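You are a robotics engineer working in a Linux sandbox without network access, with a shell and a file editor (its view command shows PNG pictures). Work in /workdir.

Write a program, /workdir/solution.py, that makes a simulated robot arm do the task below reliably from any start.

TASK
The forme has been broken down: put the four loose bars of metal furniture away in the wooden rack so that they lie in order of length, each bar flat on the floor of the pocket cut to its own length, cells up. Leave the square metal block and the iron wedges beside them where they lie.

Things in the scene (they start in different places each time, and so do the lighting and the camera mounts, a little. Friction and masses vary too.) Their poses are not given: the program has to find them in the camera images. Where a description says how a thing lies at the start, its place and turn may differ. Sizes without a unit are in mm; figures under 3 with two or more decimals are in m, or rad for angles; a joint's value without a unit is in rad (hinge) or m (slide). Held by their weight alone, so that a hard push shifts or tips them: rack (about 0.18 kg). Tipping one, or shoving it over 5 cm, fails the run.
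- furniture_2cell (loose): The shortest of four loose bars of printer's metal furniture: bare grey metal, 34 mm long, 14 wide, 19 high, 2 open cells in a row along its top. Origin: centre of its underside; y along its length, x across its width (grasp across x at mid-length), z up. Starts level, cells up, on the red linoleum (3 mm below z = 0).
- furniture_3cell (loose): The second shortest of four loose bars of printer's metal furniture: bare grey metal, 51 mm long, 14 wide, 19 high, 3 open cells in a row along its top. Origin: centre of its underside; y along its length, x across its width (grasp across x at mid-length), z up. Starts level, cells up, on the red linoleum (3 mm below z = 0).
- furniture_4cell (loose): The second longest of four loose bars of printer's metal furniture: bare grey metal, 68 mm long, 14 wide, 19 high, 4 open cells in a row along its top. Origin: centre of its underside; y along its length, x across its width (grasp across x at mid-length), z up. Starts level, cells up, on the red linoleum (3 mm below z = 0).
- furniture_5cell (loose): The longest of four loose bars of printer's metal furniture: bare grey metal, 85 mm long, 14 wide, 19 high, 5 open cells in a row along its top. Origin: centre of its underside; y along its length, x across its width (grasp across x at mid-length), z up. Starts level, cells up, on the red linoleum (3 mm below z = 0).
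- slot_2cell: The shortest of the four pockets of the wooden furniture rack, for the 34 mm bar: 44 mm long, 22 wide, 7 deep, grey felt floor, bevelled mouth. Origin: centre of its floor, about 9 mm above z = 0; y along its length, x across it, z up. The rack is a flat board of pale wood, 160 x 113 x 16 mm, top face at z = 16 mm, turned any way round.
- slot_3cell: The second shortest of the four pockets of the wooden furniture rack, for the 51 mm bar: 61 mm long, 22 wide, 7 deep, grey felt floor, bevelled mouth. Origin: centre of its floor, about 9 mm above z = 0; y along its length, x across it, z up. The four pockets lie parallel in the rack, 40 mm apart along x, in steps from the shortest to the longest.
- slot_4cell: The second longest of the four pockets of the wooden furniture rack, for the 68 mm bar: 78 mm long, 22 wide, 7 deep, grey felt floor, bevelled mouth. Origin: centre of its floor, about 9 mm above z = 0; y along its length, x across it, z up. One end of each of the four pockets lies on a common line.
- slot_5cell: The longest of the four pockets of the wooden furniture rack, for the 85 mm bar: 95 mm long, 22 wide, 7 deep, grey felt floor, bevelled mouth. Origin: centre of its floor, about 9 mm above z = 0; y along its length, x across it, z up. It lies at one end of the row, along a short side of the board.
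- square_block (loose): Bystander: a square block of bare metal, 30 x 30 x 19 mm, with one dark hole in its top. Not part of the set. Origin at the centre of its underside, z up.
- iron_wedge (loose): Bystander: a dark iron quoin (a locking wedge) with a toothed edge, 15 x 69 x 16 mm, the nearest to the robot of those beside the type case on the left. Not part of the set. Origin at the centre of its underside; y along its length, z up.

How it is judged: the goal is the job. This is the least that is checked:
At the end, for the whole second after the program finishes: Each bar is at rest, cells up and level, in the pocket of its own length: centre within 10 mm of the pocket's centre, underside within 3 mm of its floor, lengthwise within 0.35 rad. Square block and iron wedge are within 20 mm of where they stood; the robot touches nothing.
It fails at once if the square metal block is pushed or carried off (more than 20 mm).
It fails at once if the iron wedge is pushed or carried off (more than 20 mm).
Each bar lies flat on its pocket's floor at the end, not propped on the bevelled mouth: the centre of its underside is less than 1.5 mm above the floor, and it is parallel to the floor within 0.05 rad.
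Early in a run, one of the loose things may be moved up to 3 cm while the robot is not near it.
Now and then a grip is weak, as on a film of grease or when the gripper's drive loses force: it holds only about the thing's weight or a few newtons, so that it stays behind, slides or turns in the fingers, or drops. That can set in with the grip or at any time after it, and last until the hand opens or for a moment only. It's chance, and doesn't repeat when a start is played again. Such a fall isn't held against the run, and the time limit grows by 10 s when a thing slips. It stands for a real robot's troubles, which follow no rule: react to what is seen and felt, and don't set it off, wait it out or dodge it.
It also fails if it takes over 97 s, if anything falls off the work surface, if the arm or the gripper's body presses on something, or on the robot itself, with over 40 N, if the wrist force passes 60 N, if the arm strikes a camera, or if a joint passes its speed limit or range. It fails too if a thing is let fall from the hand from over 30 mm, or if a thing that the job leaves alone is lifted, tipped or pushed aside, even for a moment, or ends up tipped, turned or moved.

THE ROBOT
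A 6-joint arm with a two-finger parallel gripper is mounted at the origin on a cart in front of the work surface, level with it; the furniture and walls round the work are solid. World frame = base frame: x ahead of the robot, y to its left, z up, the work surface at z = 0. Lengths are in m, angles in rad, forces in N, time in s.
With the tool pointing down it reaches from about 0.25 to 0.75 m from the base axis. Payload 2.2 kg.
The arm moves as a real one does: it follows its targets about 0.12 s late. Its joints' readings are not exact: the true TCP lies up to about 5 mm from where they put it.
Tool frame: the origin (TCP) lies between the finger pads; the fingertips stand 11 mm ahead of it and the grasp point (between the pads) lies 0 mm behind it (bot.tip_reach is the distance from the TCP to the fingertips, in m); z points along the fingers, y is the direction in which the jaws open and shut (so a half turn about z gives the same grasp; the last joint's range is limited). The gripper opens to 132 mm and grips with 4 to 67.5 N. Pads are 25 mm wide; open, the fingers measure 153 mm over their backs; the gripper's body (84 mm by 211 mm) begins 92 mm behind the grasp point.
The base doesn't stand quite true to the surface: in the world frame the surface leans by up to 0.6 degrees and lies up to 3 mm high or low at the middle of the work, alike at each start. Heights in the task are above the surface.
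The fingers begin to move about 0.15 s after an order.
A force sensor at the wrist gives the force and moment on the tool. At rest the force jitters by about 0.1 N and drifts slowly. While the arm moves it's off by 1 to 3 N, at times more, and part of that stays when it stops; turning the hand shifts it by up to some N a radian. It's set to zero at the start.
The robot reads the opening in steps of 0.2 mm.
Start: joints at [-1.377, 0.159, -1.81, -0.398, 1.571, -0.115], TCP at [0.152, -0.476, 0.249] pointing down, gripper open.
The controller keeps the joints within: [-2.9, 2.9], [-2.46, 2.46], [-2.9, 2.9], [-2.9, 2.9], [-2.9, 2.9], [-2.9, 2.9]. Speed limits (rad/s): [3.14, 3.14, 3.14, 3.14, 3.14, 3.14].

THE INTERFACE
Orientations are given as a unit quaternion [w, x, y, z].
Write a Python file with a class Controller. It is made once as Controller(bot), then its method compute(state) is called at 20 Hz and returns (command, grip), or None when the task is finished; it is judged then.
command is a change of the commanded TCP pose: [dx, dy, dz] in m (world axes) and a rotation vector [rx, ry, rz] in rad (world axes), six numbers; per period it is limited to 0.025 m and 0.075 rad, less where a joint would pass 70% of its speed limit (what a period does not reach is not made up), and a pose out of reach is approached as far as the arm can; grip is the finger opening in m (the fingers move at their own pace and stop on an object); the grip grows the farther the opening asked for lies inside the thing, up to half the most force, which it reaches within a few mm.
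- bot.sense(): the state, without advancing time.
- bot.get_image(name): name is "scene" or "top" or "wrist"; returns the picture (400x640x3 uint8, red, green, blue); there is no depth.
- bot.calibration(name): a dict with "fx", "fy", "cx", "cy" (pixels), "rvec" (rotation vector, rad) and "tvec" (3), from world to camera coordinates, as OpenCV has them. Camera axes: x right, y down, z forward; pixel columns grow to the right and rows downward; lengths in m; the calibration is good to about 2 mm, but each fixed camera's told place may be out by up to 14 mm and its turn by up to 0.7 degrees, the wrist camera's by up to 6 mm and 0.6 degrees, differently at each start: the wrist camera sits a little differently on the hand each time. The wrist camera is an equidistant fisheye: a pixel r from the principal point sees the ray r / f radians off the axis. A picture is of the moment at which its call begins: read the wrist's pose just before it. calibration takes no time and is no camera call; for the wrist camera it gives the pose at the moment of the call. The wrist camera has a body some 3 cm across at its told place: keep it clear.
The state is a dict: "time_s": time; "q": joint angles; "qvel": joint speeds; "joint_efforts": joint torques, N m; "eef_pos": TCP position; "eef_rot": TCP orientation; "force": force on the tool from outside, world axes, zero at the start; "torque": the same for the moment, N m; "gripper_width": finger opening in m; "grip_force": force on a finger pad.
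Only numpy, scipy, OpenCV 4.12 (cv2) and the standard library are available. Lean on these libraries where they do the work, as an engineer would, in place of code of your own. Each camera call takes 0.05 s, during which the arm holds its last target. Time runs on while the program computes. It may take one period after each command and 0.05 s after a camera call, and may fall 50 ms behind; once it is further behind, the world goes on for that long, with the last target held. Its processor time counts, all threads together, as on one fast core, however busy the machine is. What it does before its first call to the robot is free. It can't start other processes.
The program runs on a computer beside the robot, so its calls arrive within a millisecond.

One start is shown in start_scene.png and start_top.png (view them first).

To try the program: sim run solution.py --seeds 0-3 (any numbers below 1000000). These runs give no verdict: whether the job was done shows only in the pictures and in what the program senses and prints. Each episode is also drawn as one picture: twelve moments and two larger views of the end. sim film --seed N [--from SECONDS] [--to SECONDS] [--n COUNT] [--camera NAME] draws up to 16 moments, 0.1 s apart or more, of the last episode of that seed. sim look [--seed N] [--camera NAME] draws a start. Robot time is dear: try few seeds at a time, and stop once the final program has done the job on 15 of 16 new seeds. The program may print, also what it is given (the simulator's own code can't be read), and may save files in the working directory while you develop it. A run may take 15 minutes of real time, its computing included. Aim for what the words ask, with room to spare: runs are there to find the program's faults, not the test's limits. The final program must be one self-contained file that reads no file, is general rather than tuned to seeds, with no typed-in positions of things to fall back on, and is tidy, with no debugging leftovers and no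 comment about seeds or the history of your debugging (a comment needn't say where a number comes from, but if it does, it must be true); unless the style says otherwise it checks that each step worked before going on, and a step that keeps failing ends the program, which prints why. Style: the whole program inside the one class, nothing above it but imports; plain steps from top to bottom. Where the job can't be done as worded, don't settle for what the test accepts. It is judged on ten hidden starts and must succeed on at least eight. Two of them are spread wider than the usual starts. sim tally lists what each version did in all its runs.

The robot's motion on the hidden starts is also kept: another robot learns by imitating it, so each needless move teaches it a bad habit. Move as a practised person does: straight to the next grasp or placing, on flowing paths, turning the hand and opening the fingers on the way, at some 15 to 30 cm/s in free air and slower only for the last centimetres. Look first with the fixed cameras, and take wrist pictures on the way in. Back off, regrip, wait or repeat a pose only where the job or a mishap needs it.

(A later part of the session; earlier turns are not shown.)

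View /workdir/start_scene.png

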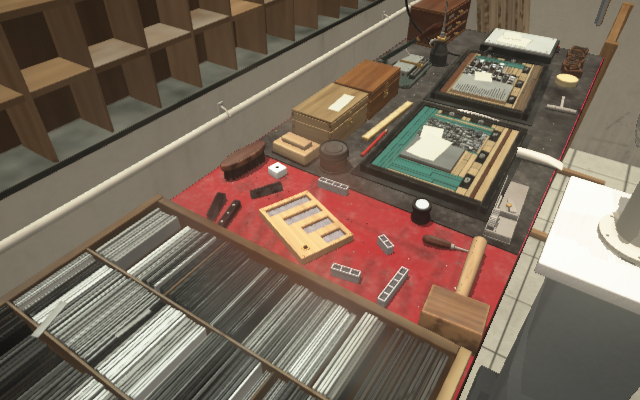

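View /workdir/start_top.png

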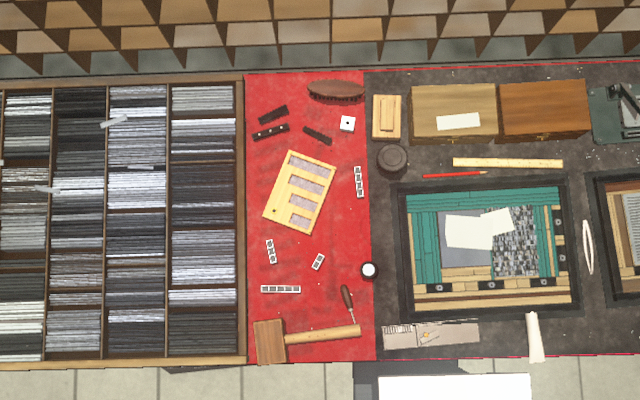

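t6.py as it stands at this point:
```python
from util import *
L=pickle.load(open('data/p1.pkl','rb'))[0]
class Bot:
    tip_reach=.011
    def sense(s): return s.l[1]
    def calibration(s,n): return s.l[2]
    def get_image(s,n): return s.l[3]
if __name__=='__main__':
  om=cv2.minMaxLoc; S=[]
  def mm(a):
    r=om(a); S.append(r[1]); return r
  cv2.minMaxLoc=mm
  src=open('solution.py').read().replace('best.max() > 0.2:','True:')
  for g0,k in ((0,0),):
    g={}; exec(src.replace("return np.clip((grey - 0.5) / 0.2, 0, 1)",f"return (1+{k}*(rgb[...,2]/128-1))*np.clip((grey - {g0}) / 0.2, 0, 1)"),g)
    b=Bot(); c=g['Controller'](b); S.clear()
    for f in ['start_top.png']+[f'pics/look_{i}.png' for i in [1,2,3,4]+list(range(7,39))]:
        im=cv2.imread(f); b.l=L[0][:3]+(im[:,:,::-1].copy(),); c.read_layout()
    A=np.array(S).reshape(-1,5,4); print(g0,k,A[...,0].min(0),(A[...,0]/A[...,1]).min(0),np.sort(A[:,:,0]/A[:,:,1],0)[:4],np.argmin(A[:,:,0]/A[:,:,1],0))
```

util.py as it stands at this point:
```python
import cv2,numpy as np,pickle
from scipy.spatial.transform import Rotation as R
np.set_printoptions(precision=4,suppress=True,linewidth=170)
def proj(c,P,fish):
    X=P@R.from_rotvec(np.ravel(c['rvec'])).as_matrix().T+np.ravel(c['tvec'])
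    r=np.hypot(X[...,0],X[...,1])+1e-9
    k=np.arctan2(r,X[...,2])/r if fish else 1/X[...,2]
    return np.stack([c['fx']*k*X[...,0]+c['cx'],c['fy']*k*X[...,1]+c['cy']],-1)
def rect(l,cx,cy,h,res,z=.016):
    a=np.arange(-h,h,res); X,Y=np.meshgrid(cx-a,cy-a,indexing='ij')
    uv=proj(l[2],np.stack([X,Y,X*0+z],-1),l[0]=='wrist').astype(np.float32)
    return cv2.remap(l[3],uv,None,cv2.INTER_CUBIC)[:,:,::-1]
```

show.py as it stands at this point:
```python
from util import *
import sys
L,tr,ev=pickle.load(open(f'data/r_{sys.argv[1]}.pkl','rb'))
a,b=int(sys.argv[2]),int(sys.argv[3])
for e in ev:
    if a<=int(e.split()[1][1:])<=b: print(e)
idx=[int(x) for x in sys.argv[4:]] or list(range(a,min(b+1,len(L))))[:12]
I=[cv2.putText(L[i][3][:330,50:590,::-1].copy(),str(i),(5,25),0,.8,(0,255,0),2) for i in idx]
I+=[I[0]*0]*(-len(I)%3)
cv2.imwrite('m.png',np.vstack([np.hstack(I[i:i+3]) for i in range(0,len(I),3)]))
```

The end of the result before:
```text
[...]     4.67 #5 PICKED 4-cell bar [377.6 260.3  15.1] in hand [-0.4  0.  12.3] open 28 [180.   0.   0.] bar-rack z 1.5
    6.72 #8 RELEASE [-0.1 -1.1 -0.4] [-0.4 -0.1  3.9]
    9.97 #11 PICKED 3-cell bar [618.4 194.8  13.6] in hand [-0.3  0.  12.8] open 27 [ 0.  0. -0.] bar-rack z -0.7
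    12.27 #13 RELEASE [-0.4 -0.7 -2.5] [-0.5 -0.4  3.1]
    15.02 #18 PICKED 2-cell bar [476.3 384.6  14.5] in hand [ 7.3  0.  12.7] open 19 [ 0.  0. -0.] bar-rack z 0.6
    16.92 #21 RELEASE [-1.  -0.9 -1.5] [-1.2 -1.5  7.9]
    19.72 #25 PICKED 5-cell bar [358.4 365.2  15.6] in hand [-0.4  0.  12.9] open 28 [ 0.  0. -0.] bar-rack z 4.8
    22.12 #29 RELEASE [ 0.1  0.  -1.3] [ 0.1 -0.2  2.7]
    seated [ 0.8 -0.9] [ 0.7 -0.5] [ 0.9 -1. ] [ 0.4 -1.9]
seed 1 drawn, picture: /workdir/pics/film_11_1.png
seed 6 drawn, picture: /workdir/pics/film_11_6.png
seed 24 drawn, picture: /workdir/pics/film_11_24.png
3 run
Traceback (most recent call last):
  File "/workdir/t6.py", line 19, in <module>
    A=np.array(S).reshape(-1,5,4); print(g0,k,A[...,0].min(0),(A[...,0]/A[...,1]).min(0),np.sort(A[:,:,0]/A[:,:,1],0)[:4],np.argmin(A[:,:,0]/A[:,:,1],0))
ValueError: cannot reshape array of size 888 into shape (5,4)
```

```bash
cd /workdir; sed -i 's/-1,5,4/-1,6,4/' t6.py; python3 t6.py; python3 show.py 8d5a1 15 29 | grep -v "rack.*vis 0.0"| cut -c1-120; echo; python3 show.py 46288 22 29 | grep -v "rack.*vis 0.0"| cut -c1-120; echo; python3 show.py b9dab 10 32 12 14 15 16 22 30 31 | grep -v "rack.*vis 0.0" | grep -v tumbled | cut -c1-120
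cat > plot.py <<'E'
from util import *
import sys
L,tr,ev=pickle.load(open(f'data/r_{sys.argv[1]}.pkl','rb'))
t=np.array([x[0]['time_s'] for x in tr]); P=np.array([x[0]['eef_pos'] for x in tr]); C=np.array([x[1] for x in tr]); F=np.array([x[0]['force'] for x in tr]); W=np.array([x[0]['gripper_width'] for x in tr])
t0,t1=(float(x) for x in sys.argv[2:4]); im=np.full((900,1600,3),255,np.uint8)
def pl(y,off,k,col,tt=t): cv2.polylines(im,[np.int32(np.c_[(tt-t0)/(t1-t0)*1600,off-y*k])],0,col,1,cv2.LINE_AA); cv2.line(im,(0,off),(1600,off),(180,)*3)
for s in range(int(t0),int(t1)+1): x=int((s-t0)/(t1-t0)*1600); cv2.line(im,(x,0),(x,900),(225,)*3); cv2.putText(im,str(s),(x,895),0,.5,0)
pl(np.linalg.norm(np.diff(P,axis=0),axis=1)/np.diff(t),300,900,(255,0,0),t[1:]); pl(P[:,2],600,3000,(0,0,255)); pl(C[:,2],600,3000,(150,150,255)); pl(W,600,3000,(0,150,0)); pl(F[:,2],820,15,0)
cv2.imwrite('m2.png',im)
E
python3 plot.py b9dab 0 16
```

View /workdir/m.png

View /workdir/m2.png

```text
0 0 [1.7627 1.3873 1.4835 1.4814 1.4654 1.38  ] [1.3638 1.4007 1.1408 1.2677 1.3053 1.5883] [[1.3638 1.4007 1.1408 1.2677 1.3053 1.5883]
 [1.3697 1.4285 1.2429 1.2751 1.3461 1.6158]
 [1.3708 1.4792 1.2547 1.294  1.3608 1.657 ]
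 [1.3942 1.5079 1.2887 1.3449 1.3812 1.6691]] [ 2  0  8 27 18  7]
13.27 #15   fit rack  [539.8 289.2   1.3] [92.1  0.   0. ] vis 0.48 out 0.98 rec 0.76 ends 0.00
13.27 #15   fit 2-cell bar  [456.2 394.7   0.9] [89.5  0.   0. ] vis 1.00 out 0.09 rec 0.00 ends 0.00
13.27 #15   search 2-cell bar 4
13.27 #15   fit 2-cell bar  [475.6 392.5   1.2] [87.3  0.   0. ] vis 1.00 out 0.97 rec 1.00 ends 0.95
13.27 #15   fit 2-cell bar flat [475.7 392.5   1.8] [87.3  0.   0. ] vis 1.00 out 0.97 rec 1.00 ends 0.95
13.52 #16   fit rack  [539.2 289.5   1.7] [91.8  0.   0. ] vis 0.23 out 0.97 rec 0.80 ends 0.00
13.52 #16   fit 2-cell bar  [476.1 391.7   0.7] [87.5  0.   0. ] vis 1.00 out 0.95 rec 1.00 ends 0.94
13.52 #16   search 2-cell bar 4
13.52 #16   fit 2-cell bar  [476.1 391.7   0.7] [87.5  0.   0. ] vis 1.00 out 0.95 rec 1.00 ends 0.94
13.52 #16   fit 2-cell bar  [475.5 376.9   3.9] [88.2  0.   0. ] vis 1.00 out 0.48 rec 0.60 ends 0.00
13.52 #16   fit 2-cell bar  [476.8 408.1   3.4] [88.1  0.   0. ] vis 1.00 out 0.38 rec 0.60 ends 0.00
13.52 #16   fit 2-cell bar  [452.9 454.2   0.6] [-0.6  0.   0. ] vis 1.00 out 0.17 rec 0.47 ends 0.21
13.77 #17   fit rack  [539.7 289.3   1. ] [91.9  0.   0. ] vis 0.15 out 1.00 rec 0.80 ends 0.00
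13.77 #17   fit 2-cell bar  [476.2 391.6   0.2] [87.3  0.   0. ] vis 0.82 out 1.00 rec 1.00 ends 1.00
13.77 #17   search 2-cell bar 4
13.77 #17   fit 2-cell bar  [476.2 391.6   0.2] [87.4  0.   0. ] vis 0.82 out 1.00 rec 1.00 ends 1.00
13.77 #17   fit 2-cell bar  [502.9 401.   -0.6] [103.9   0.    0. ] vis 1.00 out 0.55 rec 0.00 ends 0.31
13.77 #17   fit 2-cell bar  [462.7 457.4   4. ] [88.9  0.   0. ] vis 1.00 out 0.44 rec 0.42 ends 0.00
13.77 #17   fit 2-cell bar  [525.7 409.6   1.1] [92.  0.  0.] vis 1.00 out 0.20 rec 0.20 ends 0.14
14.02 #18   fit rack  [539.1 289.5   1.3] [91.9  0.   0. ] vis 0.11 out 1.00 rec 0.00 ends 0.00
14.02 #18   fit 2-cell bar  [476.2 391.8   1.2] [87.  0.  0.] vis 0.89 out 1.00 rec 0.95 ends 0.96
14.02 #18   fit 2-cell bar flat [476.2 391.9   1.8] [87.1  0.   0. ] vis 0.89 out 1.00 rec 0.97 ends 1.00
15.02 #18 PICKED 2-cell bar [476.3 384.6  14.5] in hand [ 7.3  0.  12.7] open 19 [ 0.  0. -0.] bar-rack z 0.6
15.72 #19   fit 2-cell bar hand [ 7.2 -0.2 13.1] [  0.1  -0.2 180. ] vis 0.69 out 1.00 rec 0.91 ends 0.80
15.72 #19   fit rack  [540.3 288.9   0.1] [92.  0.  0.] vis 0.28 out 1.00 rec 0.74 ends 0.00
15.97 #20   fit 2-cell bar hand [ 7.1 -0.2 12.5] [   0.    -0.4 -180. ] vis 0.69 out 0.86 rec 1.00 ends 0.67
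15.97 #20   fit rack  [539.7 288.4   1.2] [92.2  0.   0. ] vis 0.62 out 1.00 rec 0.72 ends 0.00
16.42 #21   fit 2-cell bar hand [ 7.5 -0.2 12.6] [  0.2  -0.  179.9] vis 0.69 out 0.47 rec 0.94 ends 0.57
16.42 #21   fit rack  [539.5 289.3   1.5] [92.1  0.   0. ] vis 0.86 out 1.00 rec 0.80 ends 0.86
16.92 #21 RELEASE [-1.  -0.9 -1.5] [-1.2 -1.5  7.9]
17.17 #22   fit rack  [539.6 289.2   1.5] [92.1  0.   0. ] vis 0.88 out 1.00 rec 0.70 ends 0.74
17.17 #22   fit 4-cell bar seated [-0.  -1.7  0. ] [-0.2  0.   0. ] vis 1.00 out 0.43 rec 0.48 ends 0.24
17.17 #22   fit 3-cell bar seated [-0.  -0.6  0. ] [0.2 0.  0. ] vis 0.83 out 0.47 rec 0.79 ends 0.48
17.17 #22   fit 2-cell bar seated [ 0.  -2.4  0. ] [-2.9  0.   0. ] vis 1.00 out 0.48 rec 0.55 ends 0.37
18.17 #23   fit rack  [539.9 288.8   1. ] [92.2  0.   0. ] vis 0.94 out 1.00 rec 0.80 ends 0.74
18.17 #23   fit 5-cell bar  [357.3 365.8   0.7] [10.2  0.   0. ] vis 1.00 out 0.70 rec 0.92 ends 0.86
18.17 #23   fit 5-cell bar flat [358.  365.6   2.6] [10.1  0.   0. ] vis 1.00 out 0.68 rec 1.00 ends 0.90
18.67 #24   fit rack  [540.3 288.1   0.3] [92.3  0.   0. ] vis 0.95 out 1.00 rec 0.72 ends 0.78
18.67 #24   fit 5-cell bar  [357.8 365.3   0.4] [10.2  0.   0. ] vis 0.54 out 1.00 rec 0.95 ends 0.00
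19.12 #25   fit rack  [541.8 286.3  -2.1] [92.1  0.   0. ] vis 0.60 out 0.97 rec 0.52 ends 0.66
19.12 #25   fit 5-cell bar  [358.2 364.8   1.6] [10.2  0.   0. ] vis 0.89 out 0.99 rec 1.00 ends 1.00
19.72 #25 PICKED 5-cell bar [358.4 365.2  15.6] in hand [-0.4  0.  12.9] open 28 [ 0.  0. -0.] bar-rack z 4.8
20.62 #26   fit 5-cell bar hand [ 0.  -0.1 12.1] [  -0.    -0.4 -180. ] vis 0.61 out 1.00 rec 0.94 ends 0.00
20.62 #26   fit rack  [540.  288.9   1.1] [92.1  0.   0. ] vis 1.00 out 0.99 rec 0.80 ends 0.85
21.07 #27   fit 5-cell bar hand [-0.  -0.1 12.4] [   0.    -0.4 -180. ] vis 0.61 out 1.00 rec 0.91 ends 0.00
21.07 #27   fit rack  [540.1 289.2   1. ] [92.1  0.   0. ] vis 0.58 out 1.00 rec 0.88 ends 0.89
21.37 #28   fit 5-cell bar hand [-0.5 -0.1 13.2] [  0.   -0.9 180. ] vis 0.61 out 0.74 rec 0.86 ends 0.00
21.37 #28   fit rack  [539.8 288.7   1.4] [91.8  0.   0. ] vis 0.48 out 0.97 rec 0.92 ends 0.00
21.57 #29   fit 5-cell bar hand [-0.5 -0.2 13.3] [  0.  -1. 180.] vis 0.61 out 0.58 rec 0.90 ends 0.00
21.57 #29   fit rack  [540.1 288.7   1.6] [92.1  0.   0. ] vis 0.50 out 1.00 rec 0.82 ends 0.00
22.12 #29 RELEASE [ 0.1  0.  -1.3] [ 0.1 -0.2  2.7]

15.30 #22   fit rack  [517.8 269.9   1.2] [44.6  0.   0. ] vis 0.69 out 1.00 rec 0.82 ends 0.50
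15.30 #22   fit 4-cell bar seated [ 1.5 -1.   0. ] [-0.2  0.   0. ] vis 0.95 out 0.22 rec 0.89 ends 0.39
15.30 #22   fit 3-cell bar seated [ 0.8 -0.4  0. ] [0.4 0.  0. ] vis 0.51 out 0.44 rec 0.81 ends 0.00
15.30 #22   fit 2-cell bar seated [ 2.2 -1.1  0. ] [0.4 0.  0. ] vis 0.91 out 0.36 rec 0.50 ends 0.34
16.25 #23   fit rack  [518.2 270.2   1.4] [44.7  0.   0. ] vis 0.84 out 1.00 rec 0.81 ends 0.76
16.25 #23   fit 5-cell bar  [655.4 250.8   0. ] [116.9   0.    0. ] vis 1.00 out 1.00 rec 0.89 ends 0.93
16.25 #23   fit 5-cell bar flat [655.3 250.8   0.2] [117.   0.   0.] vis 1.00 out 1.00 rec 0.90 ends 0.95
16.90 #24   fit rack  [518.5 270.1   1.3] [44.7  0.   0. ] vis 1.00 out 1.00 rec 0.83 ends 0.85
16.90 #24   fit 5-cell bar  [655.2 250.9   1.1] [116.9   0.    0. ] vis 0.84 out 1.00 rec 0.87 ends 0.94
16.90 #24   fit 5-cell bar flat [655.4 250.5   0.1] [116.8   0.    0. ] vis 0.84 out 1.00 rec 0.86 ends 0.88
17.20 #25   fit rack  [518.5 270.1   1.3] [44.8  0.   0. ] vis 0.95 out 1.00 rec 0.80 ends 0.80
17.20 #25   fit 5-cell bar  [655.3 250.8   1. ] [116.9   0.    0. ] vis 1.00 out 1.00 rec 0.78 ends 0.88
17.20 #25   fit 5-cell bar flat [655.5 250.4   0. ] [116.9   0.    0. ] vis 1.00 out 1.00 rec 0.76 ends 0.88
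17.95 #25 PICKED 5-cell bar [654.3 252.6  14.1] in hand [ 1.   0.  14.2] open 28 [-0.  14.3 -0. ] bar-rack z -1.2
18.95 #26   fit 5-cell bar hand [ 1.2 -0.  13.5] [ -0.1  14.  180. ] vis 0.72 out 1.00 rec 0.75 ends 0.78
18.95 #26   fit rack  [518.5 270.2   1.3] [44.8  0.   0. ] vis 0.98 out 1.00 rec 0.78 ends 0.82
19.45 #27   fit 5-cell bar hand [ 0.8 -0.  14. ] [  -0.    13.7 -180. ] vis 0.72 out 0.63 rec 0.75 ends 0.69
19.45 #27   fit rack  [518.5 270.3   1.6] [44.7  0.   0. ] vis 0.76 out 1.00 rec 0.71 ends 0.68
20.30 #27 RELEASE [ 0.5 -0.7 -3.1] [-2.7 -1.3  8.7]
20.55 #28   fit rack  [518.1 270.3   1.4] [44.7  0.   0. ] vis 0.72 out 1.00 rec 0.68 ends 0.32
20.55 #28   fit 5-cell bar seated [ 2.9 -1.4  0. ] [-0.1  0.   0. ] vis 0.95 out 0.31 rec 0.74 ends 0.41
20.55 #28   fit 4-cell bar seated [ 2.3 -1.1  0. ] [0. 0. 0.] vis 0.53 out 0.59 rec 0.55 ends 0.00
20.55 #28   fit 3-cell bar seated [ 1.5 -0.7  0. ] [-0.3  0.   0. ] vis 0.85 out 0.51 rec 0.58 ends 0.38
20.55 #28   fit 2-cell bar seated [ 1.2 -1.1  0. ] [0.4 0.  0. ] vis 0.79 out 0.63 rec 0.52 ends 0.30
21.50 #29   fit rack  [517.3 271.1   1.8] [44.8  0.   0. ] vis 0.94 out 1.00 rec 0.78 ends 0.76
21.50 #29   fit 5-cell bar seated [ 2.9 -1.3  0. ] [-0.4  0.   0. ] vis 1.00 out 0.36 rec 0.88 ends 0.45
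21.50 #29   fit 4-cell bar seated [ 2.  -0.6  0. ] [0. 0. 0.] vis 0.83 out 0.48 rec 0.84 ends 0.55
21.50 #29   fit 3-cell bar seated [ 1.1 -0.3  0. ] [-0.2  0.   0. ] vis 1.00 out 0.51 rec 0.68 ends 0.50
21.50 #29   fit 2-cell bar seated [ 2.2 -1.3  0. ] [-0.8  0.   0. ] vis 1.00 out 0.77 rec 0.62 ends 0.60

7.62 #10   fit 4-cell bar  [535.4 389.2   1.8] [27.5  0.   0. ] vis 1.00 out 1.00 rec 0.95 ends 0.98
7.62 #10   fit 4-cell bar flat [535.3 389.3   1.6] [27.5  0.   0. ] vis 1.00 out 1.00 rec 0.96 ends 0.98
7.97 #11   fit 4-cell bar  [535.3 388.7   0.9] [27.6  0.   0. ] vis 0.92 out 1.00 rec 0.95 ends 0.89
7.97 #11   fit 4-cell bar flat [535.4 388.7   1.6] [27.6  0.   0. ] vis 0.92 out 1.00 rec 0.95 ends 0.89
8.42 #12   fit 4-cell bar  [536.  388.4   1.6] [27.6  0.   0. ] vis 1.00 out 1.00 rec 0.82 ends 0.85
8.42 #12   fit 4-cell bar flat [535.9 388.4   1.6] [27.6  0.   0. ] vis 1.00 out 1.00 rec 0.82 ends 0.85
9.17 #12 PICKED 4-cell bar [536.3 388.1  14.2] in hand [-0.2  0.  12.6] open 28 [ 0.  0. -0.] bar-rack z -0.7
9.97 #13   fit 4-cell bar hand [-0.3 -0.1 12.5] [  0.1  -0.3 180. ] vis 0.68 out 1.00 rec 0.75 ends 0.53
9.97 #13   fit rack  [457.4 199.9   3.3] [-108.9    0.     0. ] vis 0.11 out 1.00 rec 0.86 ends 0.00
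10.27 #14   fit 4-cell bar hand [-0.2 -0.1 12.2] [  -0.    -0.6 -180. ] vis 0.68 out 1.00 rec 0.80 ends 0.73
10.27 #14   fit rack  [457.5 199.4   3.3] [-108.9    0.     0. ] vis 0.32 out 1.00 rec 0.66 ends 0.00
10.47 #15   fit 4-cell bar hand [-0.3 -0.1 12.5] [ -0.   -0.5 180. ] vis 0.69 out 0.79 rec 0.77 ends 0.75
10.47 #15   fit rack  [457.2 199.1   3.3] [-108.7    0.     0. ] vis 0.53 out 1.00 rec 0.86 ends 0.00
11.52 #15 RELEASE [-0.1  0.7 -3.3] [-3.  -0.3  9.1]
11.77 #16   fit rack  [457.8 199.    2.5] [-108.7    0.     0. ] vis 0.71 out 0.97 rec 0.86 ends 0.00
11.77 #16   fit 4-cell bar seated [-0.9  1.1  0. ] [-0.  0.  0.] vis 0.95 out 0.14 rec 0.80 ends 0.27
11.77 #16   fit 2-cell bar seated [-1.2  0.7  0. ] [0.8 0.  0. ] vis 1.00 out 0.50 rec 0.53 ends 0.48
12.52 #17   fit rack  [459.  198.5   2.8] [-108.6    0.     0. ] vis 0.58 out 0.98 rec 0.78 ends 0.00
12.52 #17   fit 5-cell bar  [362.4 323.9   1.9] [89.2  0.   0. ] vis 1.00 out 1.00 rec 0.93 ends 0.95
12.52 #17   fit 5-cell bar flat [362.9 323.9   3.7] [89.2  0.   0. ] vis 1.00 out 1.00 rec 0.96 ends 0.95
12.77 #18   fit rack  [459.1 198.2   2.3] [-108.7    0.     0. ] vis 0.23 out 1.00 rec 0.75 ends 0.00
12.77 #18   fit 5-cell bar  [362.7 323.5   1.7] [89.  0.  0.] vis 0.82 out 1.00 rec 1.00 ends 1.00
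12.77 #18   fit 5-cell bar flat [362.9 323.6   3.7] [88.9  0.   0. ] vis 0.81 out 1.00 rec 1.00 ends 1.00
13.07 #19   fit 5-cell bar  [363.1 323.4   2.5] [89.1  0.   0. ] vis 1.00 out 1.00 rec 0.92 ends 0.91
13.07 #19   fit 5-cell bar flat [363.1 323.7   3.7] [89.1  0.   0. ] vis 1.00 out 1.00 rec 0.92 ends 0.91
13.82 #19 PICKED 5-cell bar [363.5 323.5  16.5] in hand [ 0.2  0.  12.8] open 28 [ 0.  0. -0.] bar-rack z 0.9
14.57 #20   fit 5-cell bar hand [-0.  -0.1 12.9] [  -0.    -0.4 -180. ] vis 0.67 out 1.00 rec 0.80 ends 1.00
14.57 #20   fit rack  [459.3 198.2   2.3] [-108.7    0.     0. ] vis 0.41 out 1.00 rec 0.71 ends 0.00
14.77 #21   fit 5-cell bar hand [-0.1 -0.1 13.3] [  -0.1   -0.5 -180. ] vis 0.67 out 0.92 rec 0.88 ends 1.00
14.77 #21   fit rack  [459.1 198.2   2.5] [-108.6    0.     0. ] vis 0.60 out 1.00 rec 0.70 ends 0.00
15.42 #21 RELEASE [-0.6  0.3  1.1] [-1.6  0.5  7.1]
15.67 #22   fit rack  [458.8 198.    2.8] [-108.5    0.     0. ] vis 0.73 out 0.98 rec 0.74 ends 0.00
15.67 #22   fit 5-cell bar seated [-1.7  1.5  0. ] [-0.  0.  0.] vis 0.90 out 0.20 rec 0.76 ends 0.29
15.67 #22   fit 4-cell bar seated [-1.5  0.7  0. ] [0.1 0.  0. ] vis 0.73 out 0.51 rec 0.62 ends 0.48
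15.67 #22   fit 2-cell bar seated [-1.4  0.5  0. ] [0.3 0.  0. ] vis 1.00 out 0.45 rec 0.65 ends 0.43
16.47 #23   fit rack  [459.  197.7   2.1] [-108.8    0.     0. ] vis 0.50 out 0.92 rec 0.67 ends 0.00
16.47 #23   fit 3-cell bar  [302.1 305.3   2.4] [116.1   0.    0. ] vis 1.00 out 1.00 rec 1.00 ends 1.00
16.47 #23   fit 3-cell bar flat [302.4 305.4   3.5] [116.1   0.    0. ] vis 1.00 out 1.00 rec 1.00 ends 1.00
16.77 #24   fit 3-cell bar  [302.4 304.8   1.7] [116.   0.   0.] vis 0.97 out 1.00 rec 0.97 ends 0.95
16.77 #24   fit 3-cell bar flat [302.4 305.1   3.5] [115.9   0.    0. ] vis 0.97 out 1.00 rec 0.97 ends 0.95
17.07 #25   fit 3-cell bar  [302.6 304.9   2.6] [116.   0.   0.] vis 1.00 out 1.00 rec 0.89 ends 0.88
17.07 #25   fit 3-cell bar flat [302.5 305.2   3.5] [116.   0.   0.] vis 1.00 out 1.00 rec 0.89 ends 0.88
17.82 #25 PICKED 3-cell bar [302.7 304.9  16.1] in hand [ 0.3  0.  12.6] open 28 [ 0.  0. -0.] bar-rack z 1.4
18.62 #26   fit 3-cell bar hand [ 0.  -0.1 13.4] [  0.   -0.3 180. ] vis 0.71 out 1.00 rec 0.77 ends 0.76
18.62 #26   fit rack  [456.9 196.7   2.7] [-110.7    0.     0. ] vis 0.19 out 0.79 rec 0.52 ends 0.00
18.92 #27   fit 3-cell bar hand [ 0.6 -0.1 12.7] [  0.    0.1 180. ] vis 0.71 out 0.50 rec 0.71 ends 0.57
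18.92 #27   fit rack  [458.8 198.6   3.2] [-108.7    0.     0. ] vis 0.50 out 1.00 rec 0.70 ends 0.00
19.12 #28   fit 3-cell bar hand [ 0.4 -0.2 12.8] [  -0.1   -0.  -179.9] vis 0.71 out 0.45 rec 0.77 ends 0.57
19.12 #28   fit rack  [459.  198.7   3.2] [-108.7    0.     0. ] vis 0.63 out 1.00 rec 0.88 ends 0.98
19.37 #29   fit 3-cell bar hand [ 0.2 -0.1 13.3] [  0.1  -0.1 179.9] vis 0.71 out 0.55 rec 0.74 ends 0.62
19.37 #29   fit rack  [459.  198.9   3.5] [-108.7    0.     0. ] vis 0.67 out 1.00 rec 0.74 ends 0.00
19.82 #29 RELEASE [ 0.   0.6 -0.2] [-0.9  0.5  3.9]
20.07 #30   fit rack  [459.  198.8   2.8] [-108.6    0.     0. ] vis 0.64 out 1.00 rec 0.77 ends 0.00
20.07 #30   fit 5-cell bar seated [-1.   1.7  0. ] [-0.3  0.   0. ] vis 0.69 out 0.85 rec 0.49 ends 0.00
20.07 #30   fit 4-cell bar seated [-4.1  1.   0. ] [-0.7  0.   0. ] vis 0.54 out 0.60 rec 0.26 ends 0.00
20.07 #30   fit 3-cell bar seated [-0.7  1.5  0. ] [-0.1  0.   0. ] vis 1.00 out 0.22 rec 0.73 ends 0.27
20.07 #30   fit 2-cell bar seated [-1.5  0.7  0. ] [-0.  0.  0.] vis 0.82 out 0.50 rec 0.81 ends 0.57
21.02 #31   fit rack  [459.  198.8   4.3] [-108.6    0.     0. ] vis 0.94 out 0.98 rec 0.97 ends 0.97
21.02 #31   fit 5-cell bar seated [-0.9  1.2  0. ] [-0.  0.  0.] vis 0.96 out 0.44 rec 0.98 ends 0.62
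21.02 #31   fit 3-cell bar seated [-0.5  0.9  0. ] [-0.  0.  0.] vis 1.00 out 0.46 rec 1.00 ends 0.57
21.02 #31   fit 2-cell bar seated [-1.2 -0.1  0. ] [0.4 0.  0. ] vis 1.00 out 0.47 rec 0.75 ends 0.52
21.02 #31   search 4-cell bar 6
21.02 #31   search 4-cell bar 6
22.37 #32   search 4-cell bar 6
22.37 #32   search 4-cell bar 6
```

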